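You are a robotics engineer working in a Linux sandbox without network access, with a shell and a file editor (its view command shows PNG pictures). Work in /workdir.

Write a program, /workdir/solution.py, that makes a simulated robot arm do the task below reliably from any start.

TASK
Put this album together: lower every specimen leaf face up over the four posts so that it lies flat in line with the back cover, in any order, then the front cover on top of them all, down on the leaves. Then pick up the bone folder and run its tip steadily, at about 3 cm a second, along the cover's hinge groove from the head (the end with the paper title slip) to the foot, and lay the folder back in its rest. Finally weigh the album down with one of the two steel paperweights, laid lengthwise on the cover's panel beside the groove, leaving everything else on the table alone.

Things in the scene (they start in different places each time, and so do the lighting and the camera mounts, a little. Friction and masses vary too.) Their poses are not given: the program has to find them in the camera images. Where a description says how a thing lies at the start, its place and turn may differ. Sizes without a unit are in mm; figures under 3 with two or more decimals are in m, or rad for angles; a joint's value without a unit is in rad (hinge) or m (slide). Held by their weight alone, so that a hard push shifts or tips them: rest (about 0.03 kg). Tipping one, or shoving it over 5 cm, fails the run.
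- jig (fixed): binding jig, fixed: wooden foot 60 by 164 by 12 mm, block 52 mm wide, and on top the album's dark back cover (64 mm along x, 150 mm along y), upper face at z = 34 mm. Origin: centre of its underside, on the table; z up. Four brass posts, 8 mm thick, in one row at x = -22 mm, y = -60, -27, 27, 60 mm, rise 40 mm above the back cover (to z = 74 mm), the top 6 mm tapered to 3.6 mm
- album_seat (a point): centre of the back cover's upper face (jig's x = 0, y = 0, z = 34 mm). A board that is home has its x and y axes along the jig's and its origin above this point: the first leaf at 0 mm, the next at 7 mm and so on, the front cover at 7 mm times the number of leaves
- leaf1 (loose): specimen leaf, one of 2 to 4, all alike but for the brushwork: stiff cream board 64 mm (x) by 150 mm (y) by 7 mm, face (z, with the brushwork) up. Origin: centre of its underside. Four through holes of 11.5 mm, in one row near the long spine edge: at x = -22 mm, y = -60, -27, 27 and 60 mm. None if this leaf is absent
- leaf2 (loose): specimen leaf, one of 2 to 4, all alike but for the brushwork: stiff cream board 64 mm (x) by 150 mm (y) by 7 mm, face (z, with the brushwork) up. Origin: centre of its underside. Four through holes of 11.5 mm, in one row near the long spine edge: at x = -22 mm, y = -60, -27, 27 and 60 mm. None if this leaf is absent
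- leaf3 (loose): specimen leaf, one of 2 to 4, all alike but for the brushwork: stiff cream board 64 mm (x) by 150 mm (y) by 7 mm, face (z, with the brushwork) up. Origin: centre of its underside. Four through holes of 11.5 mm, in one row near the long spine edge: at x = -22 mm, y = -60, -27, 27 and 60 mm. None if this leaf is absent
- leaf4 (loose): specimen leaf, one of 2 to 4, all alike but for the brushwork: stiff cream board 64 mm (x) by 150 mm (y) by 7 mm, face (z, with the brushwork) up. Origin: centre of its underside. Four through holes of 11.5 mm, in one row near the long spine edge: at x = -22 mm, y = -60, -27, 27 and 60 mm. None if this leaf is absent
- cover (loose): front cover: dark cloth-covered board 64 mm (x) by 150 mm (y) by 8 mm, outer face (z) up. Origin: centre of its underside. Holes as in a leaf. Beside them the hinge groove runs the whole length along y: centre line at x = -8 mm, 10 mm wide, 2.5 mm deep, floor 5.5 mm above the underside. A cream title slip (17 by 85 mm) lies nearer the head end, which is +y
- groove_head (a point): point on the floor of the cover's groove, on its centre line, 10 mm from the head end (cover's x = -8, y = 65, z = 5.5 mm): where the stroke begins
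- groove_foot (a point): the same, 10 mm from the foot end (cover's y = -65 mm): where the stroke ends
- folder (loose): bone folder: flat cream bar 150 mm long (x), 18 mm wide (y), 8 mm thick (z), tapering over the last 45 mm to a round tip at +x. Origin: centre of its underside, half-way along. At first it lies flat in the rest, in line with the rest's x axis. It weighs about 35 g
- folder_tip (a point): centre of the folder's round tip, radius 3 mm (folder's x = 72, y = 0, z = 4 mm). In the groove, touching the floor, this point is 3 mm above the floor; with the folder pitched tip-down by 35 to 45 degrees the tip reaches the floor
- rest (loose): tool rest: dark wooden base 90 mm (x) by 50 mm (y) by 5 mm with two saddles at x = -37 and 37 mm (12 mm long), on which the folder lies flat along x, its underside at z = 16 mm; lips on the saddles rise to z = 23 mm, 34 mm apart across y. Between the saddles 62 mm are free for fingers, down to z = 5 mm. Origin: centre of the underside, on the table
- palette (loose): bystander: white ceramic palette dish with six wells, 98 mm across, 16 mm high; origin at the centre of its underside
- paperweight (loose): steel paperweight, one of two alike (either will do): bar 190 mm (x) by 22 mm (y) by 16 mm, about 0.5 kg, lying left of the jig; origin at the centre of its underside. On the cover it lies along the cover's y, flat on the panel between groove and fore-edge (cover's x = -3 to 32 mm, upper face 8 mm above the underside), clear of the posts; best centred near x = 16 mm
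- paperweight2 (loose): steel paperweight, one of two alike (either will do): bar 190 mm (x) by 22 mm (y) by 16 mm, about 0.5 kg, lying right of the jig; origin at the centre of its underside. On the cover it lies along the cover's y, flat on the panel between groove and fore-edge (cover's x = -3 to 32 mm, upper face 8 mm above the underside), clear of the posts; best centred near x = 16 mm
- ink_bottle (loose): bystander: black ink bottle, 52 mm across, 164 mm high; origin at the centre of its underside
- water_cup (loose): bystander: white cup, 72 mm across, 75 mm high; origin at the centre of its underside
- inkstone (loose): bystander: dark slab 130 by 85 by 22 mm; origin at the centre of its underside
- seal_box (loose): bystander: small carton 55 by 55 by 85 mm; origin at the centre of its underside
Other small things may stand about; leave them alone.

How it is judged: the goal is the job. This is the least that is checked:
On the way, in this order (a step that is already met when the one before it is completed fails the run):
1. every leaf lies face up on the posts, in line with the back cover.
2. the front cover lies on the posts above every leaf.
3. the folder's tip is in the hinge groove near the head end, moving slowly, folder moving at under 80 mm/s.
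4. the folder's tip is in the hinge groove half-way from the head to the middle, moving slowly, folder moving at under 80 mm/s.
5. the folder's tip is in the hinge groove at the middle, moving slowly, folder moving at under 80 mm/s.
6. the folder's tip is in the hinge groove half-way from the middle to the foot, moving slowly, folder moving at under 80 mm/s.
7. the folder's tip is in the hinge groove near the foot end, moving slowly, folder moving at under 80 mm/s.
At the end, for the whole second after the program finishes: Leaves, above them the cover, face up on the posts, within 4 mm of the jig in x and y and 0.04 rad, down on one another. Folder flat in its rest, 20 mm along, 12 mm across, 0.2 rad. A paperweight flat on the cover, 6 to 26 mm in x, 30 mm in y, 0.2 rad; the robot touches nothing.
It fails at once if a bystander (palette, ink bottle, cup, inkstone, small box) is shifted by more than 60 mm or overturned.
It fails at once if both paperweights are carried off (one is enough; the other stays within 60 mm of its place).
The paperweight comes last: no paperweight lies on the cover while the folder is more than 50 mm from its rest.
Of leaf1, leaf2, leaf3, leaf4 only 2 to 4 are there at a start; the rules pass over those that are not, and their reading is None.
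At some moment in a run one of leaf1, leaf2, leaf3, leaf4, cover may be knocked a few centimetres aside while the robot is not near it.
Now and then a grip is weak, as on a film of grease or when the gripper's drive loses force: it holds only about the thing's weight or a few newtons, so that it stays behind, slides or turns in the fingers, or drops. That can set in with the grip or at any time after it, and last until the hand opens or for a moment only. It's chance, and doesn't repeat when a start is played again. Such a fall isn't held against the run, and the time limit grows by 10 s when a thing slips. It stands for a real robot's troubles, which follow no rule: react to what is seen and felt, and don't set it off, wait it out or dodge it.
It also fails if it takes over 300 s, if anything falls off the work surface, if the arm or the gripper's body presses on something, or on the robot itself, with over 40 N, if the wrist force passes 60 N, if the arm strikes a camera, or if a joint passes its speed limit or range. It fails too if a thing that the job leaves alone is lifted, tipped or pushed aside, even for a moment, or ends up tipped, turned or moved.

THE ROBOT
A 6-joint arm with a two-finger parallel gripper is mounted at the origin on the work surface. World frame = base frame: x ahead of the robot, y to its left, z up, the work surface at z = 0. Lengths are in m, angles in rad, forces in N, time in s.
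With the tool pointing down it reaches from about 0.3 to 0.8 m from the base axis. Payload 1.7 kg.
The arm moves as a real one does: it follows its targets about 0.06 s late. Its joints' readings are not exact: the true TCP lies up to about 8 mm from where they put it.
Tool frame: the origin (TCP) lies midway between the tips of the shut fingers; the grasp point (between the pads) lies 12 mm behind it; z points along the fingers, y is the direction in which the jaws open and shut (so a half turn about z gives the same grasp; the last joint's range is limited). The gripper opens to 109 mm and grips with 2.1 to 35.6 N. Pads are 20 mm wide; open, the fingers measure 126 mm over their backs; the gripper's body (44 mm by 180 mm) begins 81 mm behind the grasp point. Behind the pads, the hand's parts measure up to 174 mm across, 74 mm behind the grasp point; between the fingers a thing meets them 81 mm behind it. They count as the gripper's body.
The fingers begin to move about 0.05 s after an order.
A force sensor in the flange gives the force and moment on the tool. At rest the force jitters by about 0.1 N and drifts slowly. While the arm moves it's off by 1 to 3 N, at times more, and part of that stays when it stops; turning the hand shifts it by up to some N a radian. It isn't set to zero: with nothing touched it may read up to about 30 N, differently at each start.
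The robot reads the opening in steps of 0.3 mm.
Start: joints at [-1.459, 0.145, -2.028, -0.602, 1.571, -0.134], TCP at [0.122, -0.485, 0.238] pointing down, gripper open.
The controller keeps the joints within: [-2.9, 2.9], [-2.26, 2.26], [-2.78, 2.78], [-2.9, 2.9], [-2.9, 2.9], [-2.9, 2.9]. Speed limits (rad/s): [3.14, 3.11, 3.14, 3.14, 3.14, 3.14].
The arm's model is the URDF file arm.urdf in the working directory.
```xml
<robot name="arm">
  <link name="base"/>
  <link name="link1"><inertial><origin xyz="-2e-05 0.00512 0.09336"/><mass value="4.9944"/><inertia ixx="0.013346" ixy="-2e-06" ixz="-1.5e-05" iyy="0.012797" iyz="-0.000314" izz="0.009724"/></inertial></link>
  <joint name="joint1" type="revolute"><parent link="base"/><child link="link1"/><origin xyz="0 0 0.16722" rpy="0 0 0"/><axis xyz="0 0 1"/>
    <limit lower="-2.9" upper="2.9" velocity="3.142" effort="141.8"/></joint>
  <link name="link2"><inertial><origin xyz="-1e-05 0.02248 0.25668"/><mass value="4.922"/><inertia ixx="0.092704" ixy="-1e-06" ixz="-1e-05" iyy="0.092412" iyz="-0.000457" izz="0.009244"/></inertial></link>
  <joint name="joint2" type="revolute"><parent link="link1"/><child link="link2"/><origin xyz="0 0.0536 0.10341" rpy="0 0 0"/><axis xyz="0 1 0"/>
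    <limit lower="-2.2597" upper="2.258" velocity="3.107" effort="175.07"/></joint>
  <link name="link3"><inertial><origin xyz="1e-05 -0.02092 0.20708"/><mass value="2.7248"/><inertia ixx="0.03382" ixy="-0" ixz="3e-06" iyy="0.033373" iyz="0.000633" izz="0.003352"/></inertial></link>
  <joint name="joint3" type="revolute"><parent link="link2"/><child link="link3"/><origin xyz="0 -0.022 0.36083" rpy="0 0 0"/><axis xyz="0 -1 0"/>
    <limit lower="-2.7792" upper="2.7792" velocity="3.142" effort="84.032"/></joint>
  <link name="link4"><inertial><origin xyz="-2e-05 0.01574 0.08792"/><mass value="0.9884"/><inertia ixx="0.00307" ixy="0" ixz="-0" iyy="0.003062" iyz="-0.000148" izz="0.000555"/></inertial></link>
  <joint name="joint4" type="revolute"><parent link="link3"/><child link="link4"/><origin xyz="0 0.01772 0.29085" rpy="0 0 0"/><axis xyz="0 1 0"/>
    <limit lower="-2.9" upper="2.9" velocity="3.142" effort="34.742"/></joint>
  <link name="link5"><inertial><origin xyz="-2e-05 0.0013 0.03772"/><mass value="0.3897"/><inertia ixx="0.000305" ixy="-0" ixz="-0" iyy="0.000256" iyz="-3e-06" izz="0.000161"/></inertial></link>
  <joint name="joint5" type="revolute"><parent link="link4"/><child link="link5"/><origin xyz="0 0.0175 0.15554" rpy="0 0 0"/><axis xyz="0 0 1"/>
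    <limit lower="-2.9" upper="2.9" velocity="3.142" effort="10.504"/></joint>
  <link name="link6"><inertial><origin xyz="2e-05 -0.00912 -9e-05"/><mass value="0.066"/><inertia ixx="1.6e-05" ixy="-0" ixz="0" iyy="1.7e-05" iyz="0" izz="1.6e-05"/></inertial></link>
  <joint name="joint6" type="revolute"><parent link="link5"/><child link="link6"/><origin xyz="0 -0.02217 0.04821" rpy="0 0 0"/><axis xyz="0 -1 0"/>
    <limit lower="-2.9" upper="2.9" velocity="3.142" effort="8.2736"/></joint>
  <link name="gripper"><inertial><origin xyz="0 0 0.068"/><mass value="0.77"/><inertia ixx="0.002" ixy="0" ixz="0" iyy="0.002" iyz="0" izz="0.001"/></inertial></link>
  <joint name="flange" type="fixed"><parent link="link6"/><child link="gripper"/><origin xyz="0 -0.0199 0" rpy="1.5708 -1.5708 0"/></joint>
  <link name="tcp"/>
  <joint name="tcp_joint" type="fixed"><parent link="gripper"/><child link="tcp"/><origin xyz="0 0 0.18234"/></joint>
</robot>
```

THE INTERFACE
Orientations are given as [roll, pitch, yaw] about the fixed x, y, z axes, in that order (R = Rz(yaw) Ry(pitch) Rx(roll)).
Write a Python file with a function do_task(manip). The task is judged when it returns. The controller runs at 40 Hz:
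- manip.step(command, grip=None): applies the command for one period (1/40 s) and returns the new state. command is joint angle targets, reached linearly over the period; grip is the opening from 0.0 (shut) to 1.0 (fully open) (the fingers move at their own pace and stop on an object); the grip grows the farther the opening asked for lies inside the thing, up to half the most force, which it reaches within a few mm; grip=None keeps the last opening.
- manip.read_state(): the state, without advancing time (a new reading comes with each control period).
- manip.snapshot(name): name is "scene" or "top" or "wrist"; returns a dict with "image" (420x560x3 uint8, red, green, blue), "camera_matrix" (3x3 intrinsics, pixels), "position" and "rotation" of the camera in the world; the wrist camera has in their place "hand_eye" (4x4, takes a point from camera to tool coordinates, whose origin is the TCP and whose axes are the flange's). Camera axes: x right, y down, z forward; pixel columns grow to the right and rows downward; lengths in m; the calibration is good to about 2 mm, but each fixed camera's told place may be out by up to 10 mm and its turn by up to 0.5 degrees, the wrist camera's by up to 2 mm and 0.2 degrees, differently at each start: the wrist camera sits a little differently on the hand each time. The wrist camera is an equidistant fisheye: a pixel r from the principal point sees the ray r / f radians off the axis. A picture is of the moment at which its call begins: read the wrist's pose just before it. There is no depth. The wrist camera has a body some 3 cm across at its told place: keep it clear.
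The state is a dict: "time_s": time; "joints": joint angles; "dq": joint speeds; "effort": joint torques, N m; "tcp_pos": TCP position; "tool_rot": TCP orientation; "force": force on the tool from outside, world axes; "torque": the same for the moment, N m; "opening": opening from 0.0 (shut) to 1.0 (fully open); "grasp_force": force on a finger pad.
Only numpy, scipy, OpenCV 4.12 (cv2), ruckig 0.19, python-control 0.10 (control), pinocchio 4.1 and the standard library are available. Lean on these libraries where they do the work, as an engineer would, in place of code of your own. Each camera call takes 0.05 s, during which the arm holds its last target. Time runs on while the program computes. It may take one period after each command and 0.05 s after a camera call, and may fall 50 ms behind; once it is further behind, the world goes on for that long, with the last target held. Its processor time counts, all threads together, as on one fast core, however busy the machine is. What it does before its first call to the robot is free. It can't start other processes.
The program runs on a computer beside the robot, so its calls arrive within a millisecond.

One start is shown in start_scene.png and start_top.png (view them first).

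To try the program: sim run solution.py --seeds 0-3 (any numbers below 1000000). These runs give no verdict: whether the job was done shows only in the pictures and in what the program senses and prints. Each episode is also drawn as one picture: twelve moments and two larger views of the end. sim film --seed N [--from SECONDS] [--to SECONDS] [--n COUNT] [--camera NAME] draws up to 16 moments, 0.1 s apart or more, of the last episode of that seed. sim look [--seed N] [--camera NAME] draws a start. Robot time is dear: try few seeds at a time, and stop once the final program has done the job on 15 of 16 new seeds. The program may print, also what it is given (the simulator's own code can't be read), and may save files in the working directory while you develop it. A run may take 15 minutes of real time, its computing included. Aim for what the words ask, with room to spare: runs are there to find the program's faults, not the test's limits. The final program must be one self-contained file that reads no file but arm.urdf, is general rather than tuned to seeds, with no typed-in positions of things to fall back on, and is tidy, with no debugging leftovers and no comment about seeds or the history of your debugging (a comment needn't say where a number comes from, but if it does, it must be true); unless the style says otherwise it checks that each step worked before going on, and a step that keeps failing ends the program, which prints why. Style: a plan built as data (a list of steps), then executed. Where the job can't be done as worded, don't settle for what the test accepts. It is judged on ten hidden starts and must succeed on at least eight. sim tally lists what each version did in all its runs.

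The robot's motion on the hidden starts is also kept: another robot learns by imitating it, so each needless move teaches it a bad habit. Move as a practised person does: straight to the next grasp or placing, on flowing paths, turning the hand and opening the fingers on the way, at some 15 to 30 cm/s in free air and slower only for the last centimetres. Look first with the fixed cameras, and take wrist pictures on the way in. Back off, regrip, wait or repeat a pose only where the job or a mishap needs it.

View /workdir/start_scene.png

View /workdir/start_top.png

```bash
cd /workdir; ls -la; sim --help; sim run --help; sim look --help; sim film --help; nproc; python3 -V; python3 -c "import matplotlib, PIL"
```

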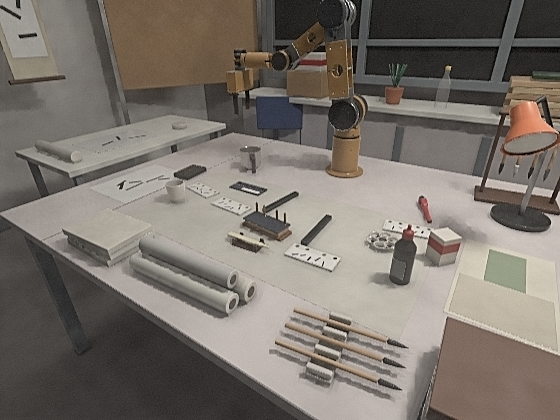

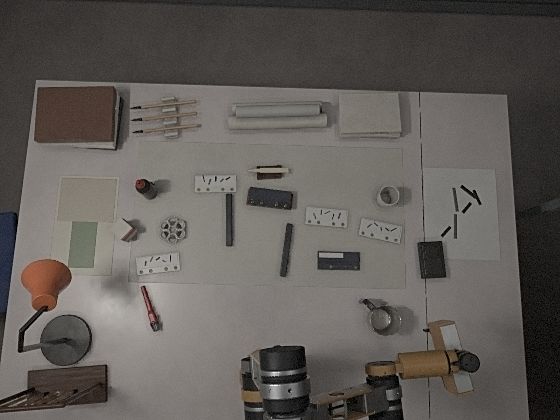

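```text
total 712
drwxr-xr-x  3 agent agent   4096 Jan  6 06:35 .
drwxr-xr-x 23 root  root    4096 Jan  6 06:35 ..
-rw-r--r--  1 agent agent   3046 Jan  1  1970 arm.urdf
drwxr-xr-x  2 agent agent   4096 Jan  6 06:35 pics
-rw-r--r--  1 agent agent 366597 Jan  1  1970 start_scene.png
-rw-r--r--  1 agent agent 341247 Jan  1  1970 start_top.png
usage: sim [-h] {run,look,film,tally} ...

positional arguments:
  {run,look,film,tally}

options:
  -h, --help            show this help message and exit
usage: sim run [-h] [--seeds SEEDS] [--film] program

positional arguments:
  program

options:
  -h, --help     show this help message and exit
  --seeds SEEDS
  --film
usage: sim look [-h] [--seed SEED] [--camera CAMERA]

options:
  -h, --help       show this help message and exit
  --seed SEED
  --camera CAMERA
usage: sim film [-h] [--seed SEED] [--from START] [--to STOP] [--n N]
                [--camera CAMERA]

options:
  -h, --help       show this help message and exit
  --seed SEED
  --from START
  --to STOP
  --n N
  --camera CAMERA
4
Python 3.13.15
```

```bash
cd /workdir; sim run probe.py --seeds 1-7 | grep -v "^  " ; ls -t data pics; cat > v.py <<'E'
import pickle,glob,cv2,numpy as np
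fs=sorted(glob.glob('data/start*'))
ims=[]
for f in fs:
    d=pickle.load(open(f,'rb'))
    print(f,d['top']['position'],d['top']['rotation'],d['top']['camera_matrix'][0],d['scene']['position'],d['wrist']['hand_eye'][:3,3], d['wrist']['camera_matrix'][0])
    ims.append(cv2.resize(d['top']['image'][120:340,100:460,::-1],None,fx=2.6,fy=2.6,interpolation=cv2.INTER_CUBIC))
cv2.imwrite('pics/a.png',np.vstack([np.hstack(ims[0:2]),np.hstack(ims[2:4])]))
cv2.imwrite('pics/b.png',np.vstack([np.hstack(ims[4:6]),np.hstack(ims[6:8])]))
cv2.imwrite('pics/w.png',d['wrist']['image'][...,::-1])
E
python3 v.py
```

View /workdir/pics/a.png

View /workdir/pics/b.png

View /workdir/pics/w.png

```text
seed 1: ran (1.45 s)
seed 2: ran (1.45 s)
seed 3: ran (1.45 s)
seed 4: ran (1.45 s)
seed 5: ran (1.45 s)
seed 6: ran (1.45 s)
seed 7: ran (1.45 s)
7 run
data:
start7_1711.pkl
start6_1708.pkl
start5_1676.pkl
start4_1152.pkl
start3_1150.pkl
start2_1153.pkl
start1_1149.pkl
start0_933.pkl

pics:
look_1.png
data/start0_933.pkl [ 0.27819446 -0.01820696  1.5829882 ] [-2.97313042e+00 -4.34733817e-04 -1.58094758e+00] [452.0393101    0.         275.55316778] [1.32867712 0.54872632 0.57121182] [ 0.07880911 -0.02190087 -0.16163378] [325.1922621   0.        278.2465881]
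data/start1_1149.pkl [ 0.25574133 -0.00612447  1.60087162] [-2.96684094  0.008071   -1.5905494 ] [452.0393101    0.         275.55316778] [1.333201   0.52848094 0.5290064 ] [ 0.0788093  -0.02190226 -0.16163514] [325.1922621   0.        278.2465881]
data/start2_1153.pkl [ 0.25761769 -0.01980812  1.60251222] [-2.96575909  0.00992733 -1.56158885] [452.0393101    0.         275.55316778] [1.34437294 0.56743927 0.55764441] [ 0.07880996 -0.02190195 -0.16163525] [325.1922621   0.        278.2465881]
data/start3_1150.pkl [ 0.28324158 -0.00763132  1.61071652] [-2.99236108e+00  1.00148263e-03 -1.54746355e+00] [452.0393101    0.         275.55316778] [1.34722902 0.54356879 0.55457965] [ 0.07880879 -0.0219021  -0.1616347 ] [325.1922621   0.        278.2465881]
data/start4_1152.pkl [0.2706773  0.00891791 1.61065002] [-2.9675442 -0.0198433 -1.5570108] [452.0393101    0.         275.55316778] [1.34670365 0.55810616 0.5530152 ] [ 0.07880713 -0.02190493 -0.16163627] [325.1922621   0.        278.2465881]
data/start5_1676.pkl [0.26777156 0.00441314 1.59136034] [-2.97503569 -0.01155466 -1.58955491] [452.0393101    0.         275.55316778] [1.33691757 0.53905    0.55542135] [ 0.07880702 -0.02190407 -0.16163543] [325.1922621   0.        278.2465881]
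data/start6_1708.pkl [ 0.29316943 -0.02058617  1.59663049] [-2.98304666 -0.00612099 -1.55660596] [452.0393101    0.         275.55316778] [1.3312811  0.54629646 0.56318447] [ 0.07880936 -0.0219021  -0.16163503] [325.1922621   0.        278.2465881]
data/start7_1711.pkl [ 0.25153199 -0.01766554  1.58592352] [-2.95874652  0.00709394 -1.53947323] [452.0393101    0.         275.55316778] [1.32185568 0.53484768 0.52965991] [ 0.07881081 -0.02190281 -0.16163654] [325.1922621   0.        278.2465881]
```

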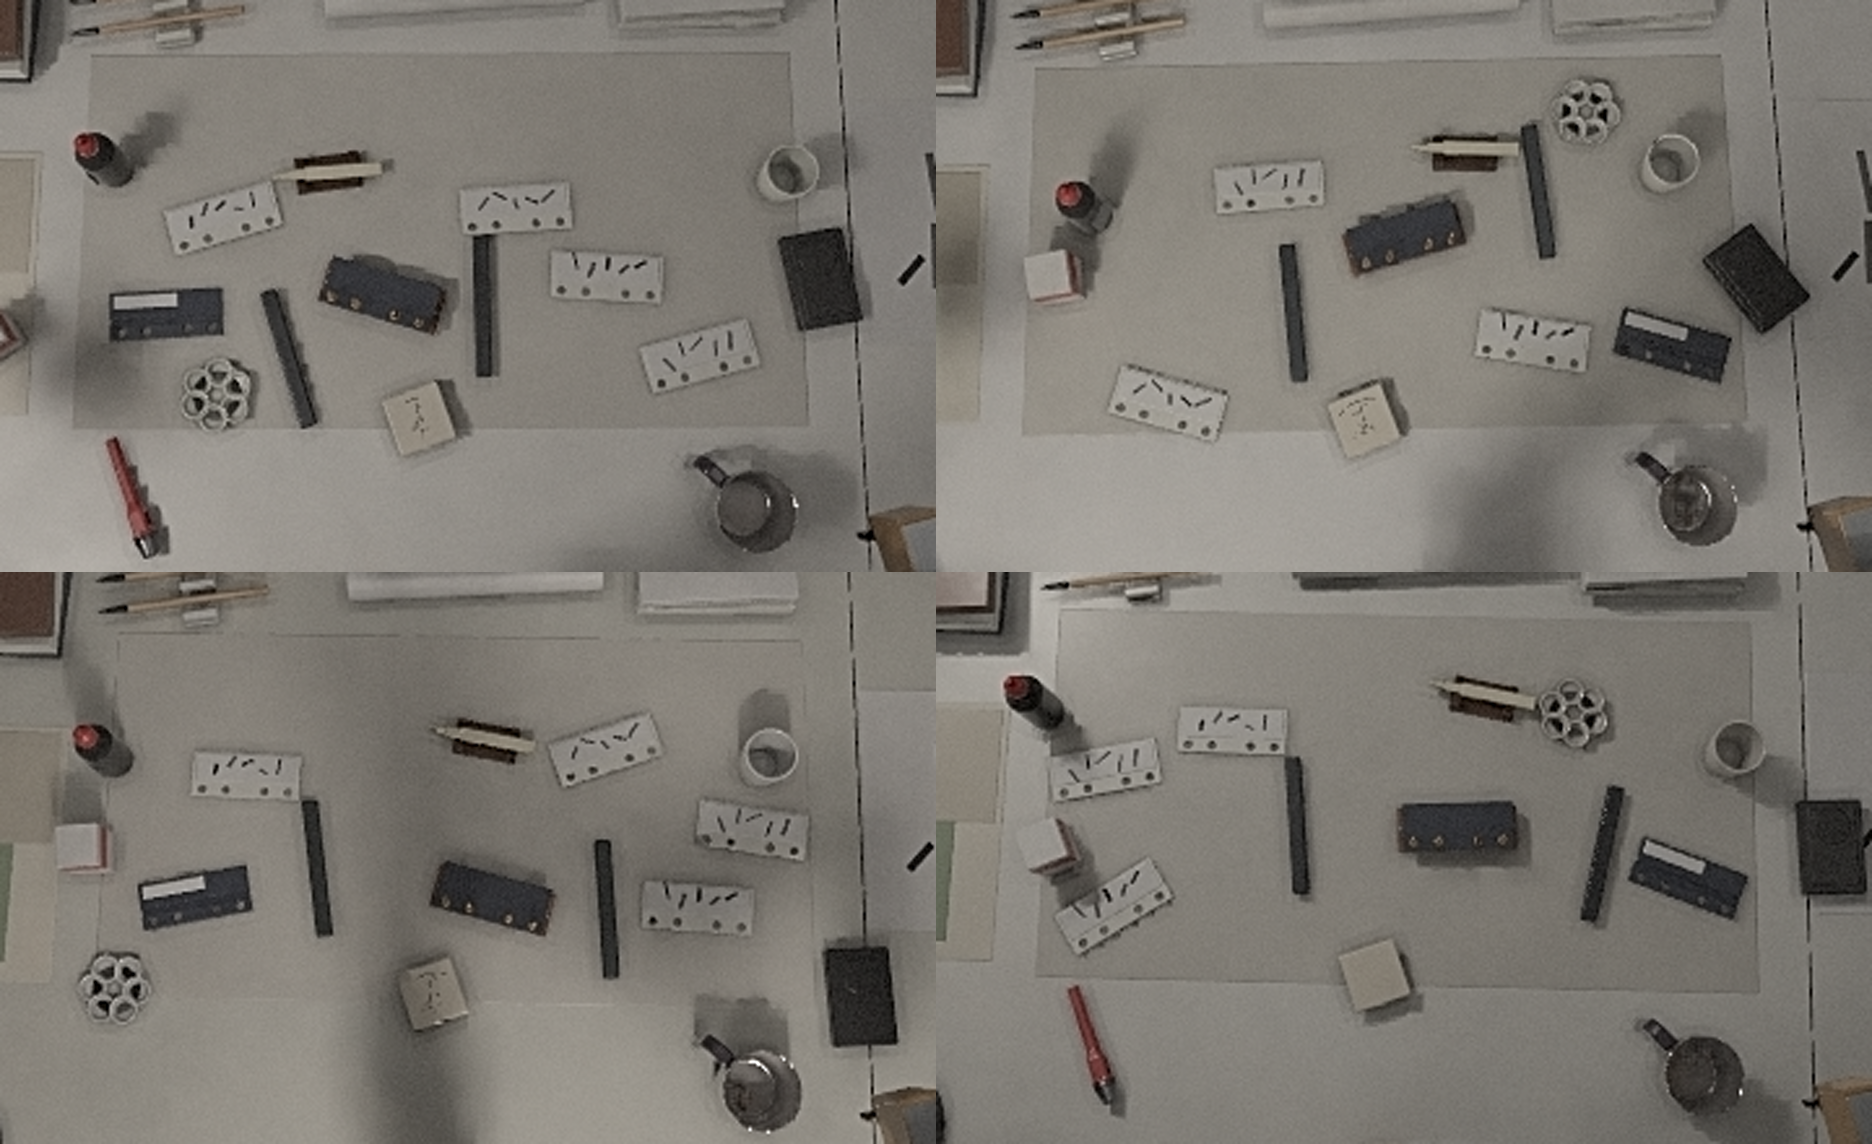

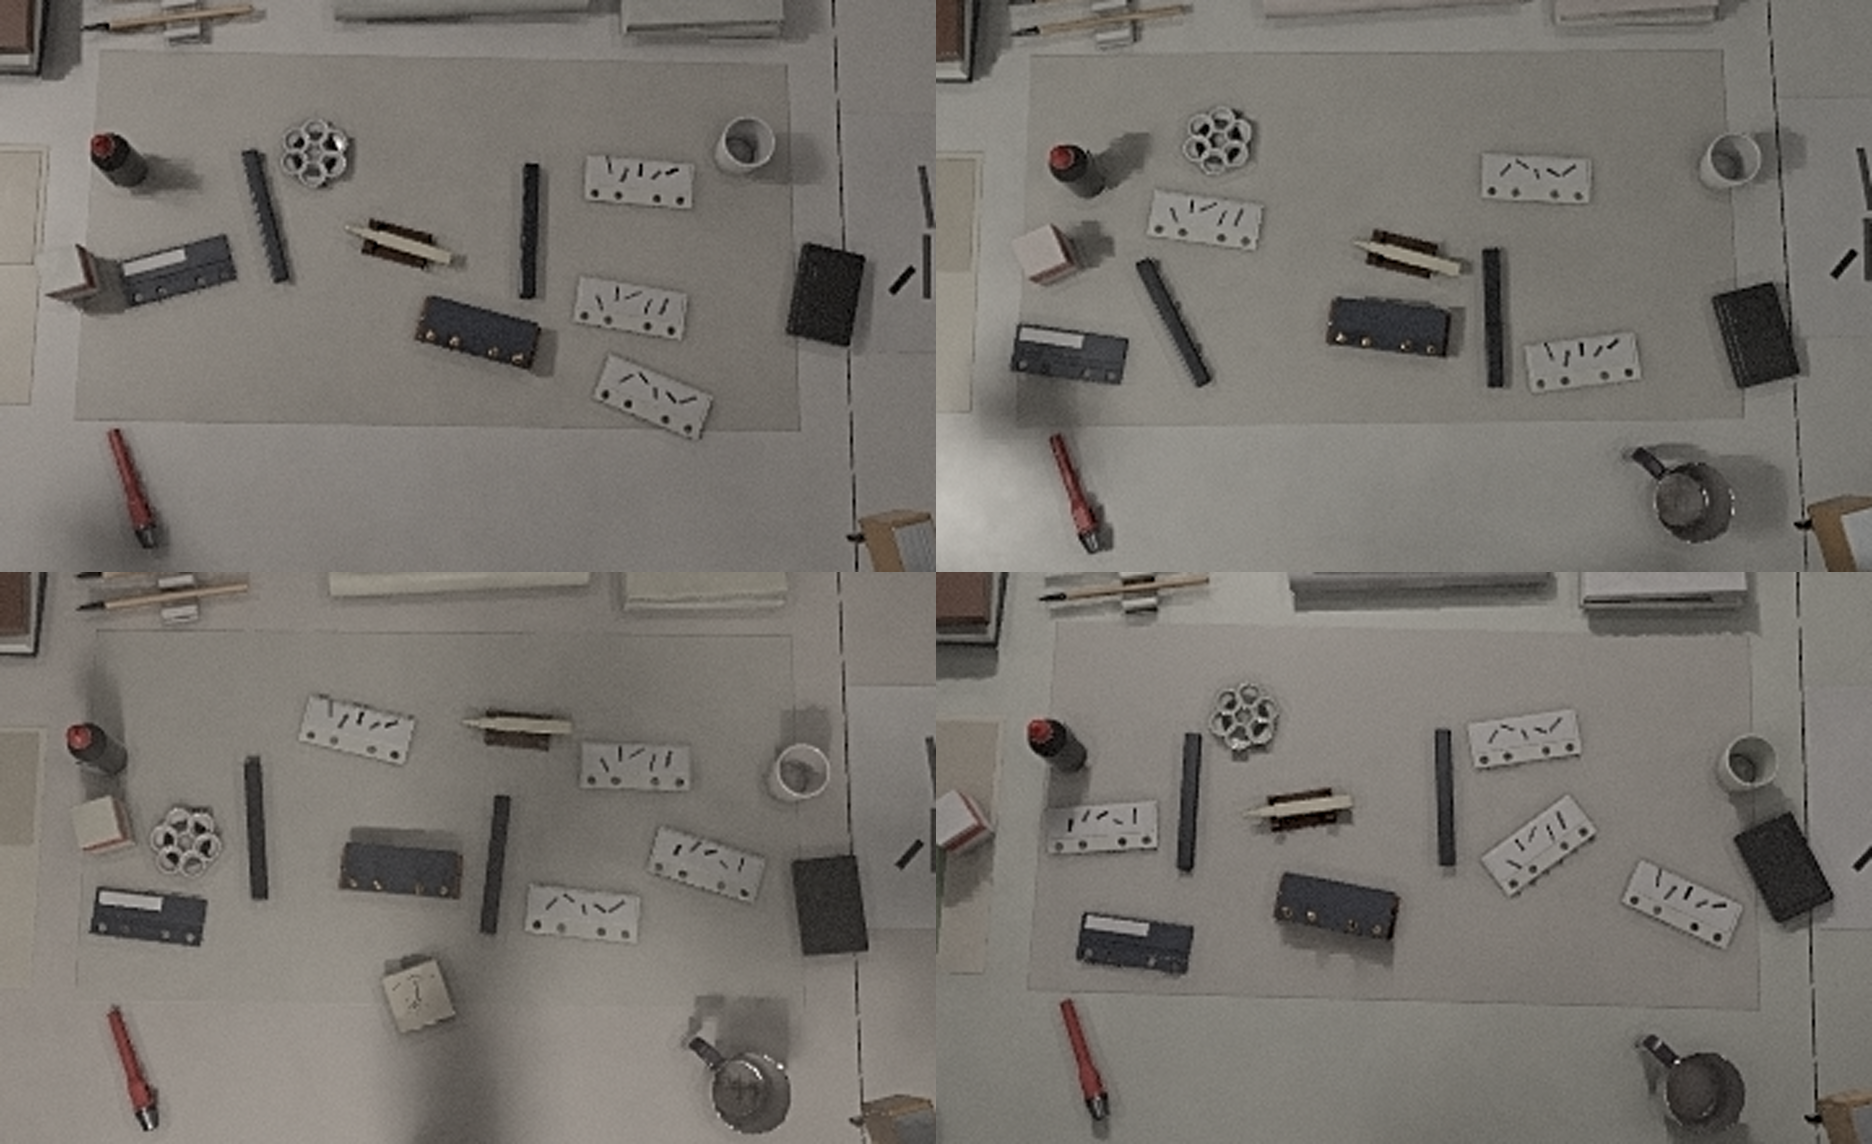

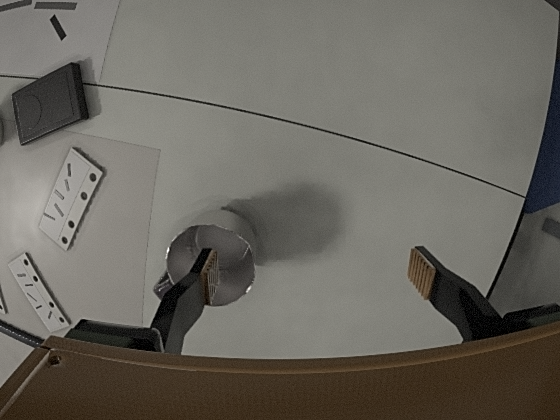

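```bash
cd /workdir; cat > v.py <<'E'
import pickle,glob,cv2,numpy as np
from scipy.spatial.transform import Rotation as Ro
d=pickle.load(open(sorted(glob.glob('data/start*'))[0],'rb'))['top']
R=Ro.from_euler('xyz',d['rotation']).as_matrix();K=d['camera_matrix']
X,Y=np.meshgrid(np.arange(.85,.2,-.001),np.arange(.65,-.65,-.001),indexing='ij')
P=(np.stack([X,Y,0*X+.007],-1)-d['position'])@R
u=(P/P[...,2:])@K.T
im=cv2.remap(d['image'][...,::-1],u[...,0].astype('f'),u[...,1].astype('f'),cv2.INTER_CUBIC)
for x in np.arange(.3,.85,.1): cv2.line(im,(0,int((.85-x)*1000)),(1300,int((.85-x)*1000)),(0,255,0));cv2.putText(im,'%.1f'%x,(0,int((.85-x)*1000)),0,.5,(0,0,255))
for y in np.arange(-.6,.65,.1): cv2.line(im,(int((.65-y)*1000),0),(int((.65-y)*1000),700),(0,255,0));cv2.putText(im,'%.1f'%y,(int((.65-y)*1000),15),0,.5,(0,0,255))
cv2.imwrite('pics/a.png',im)
E
python3 v.py
```

View /workdir/pics/a.png

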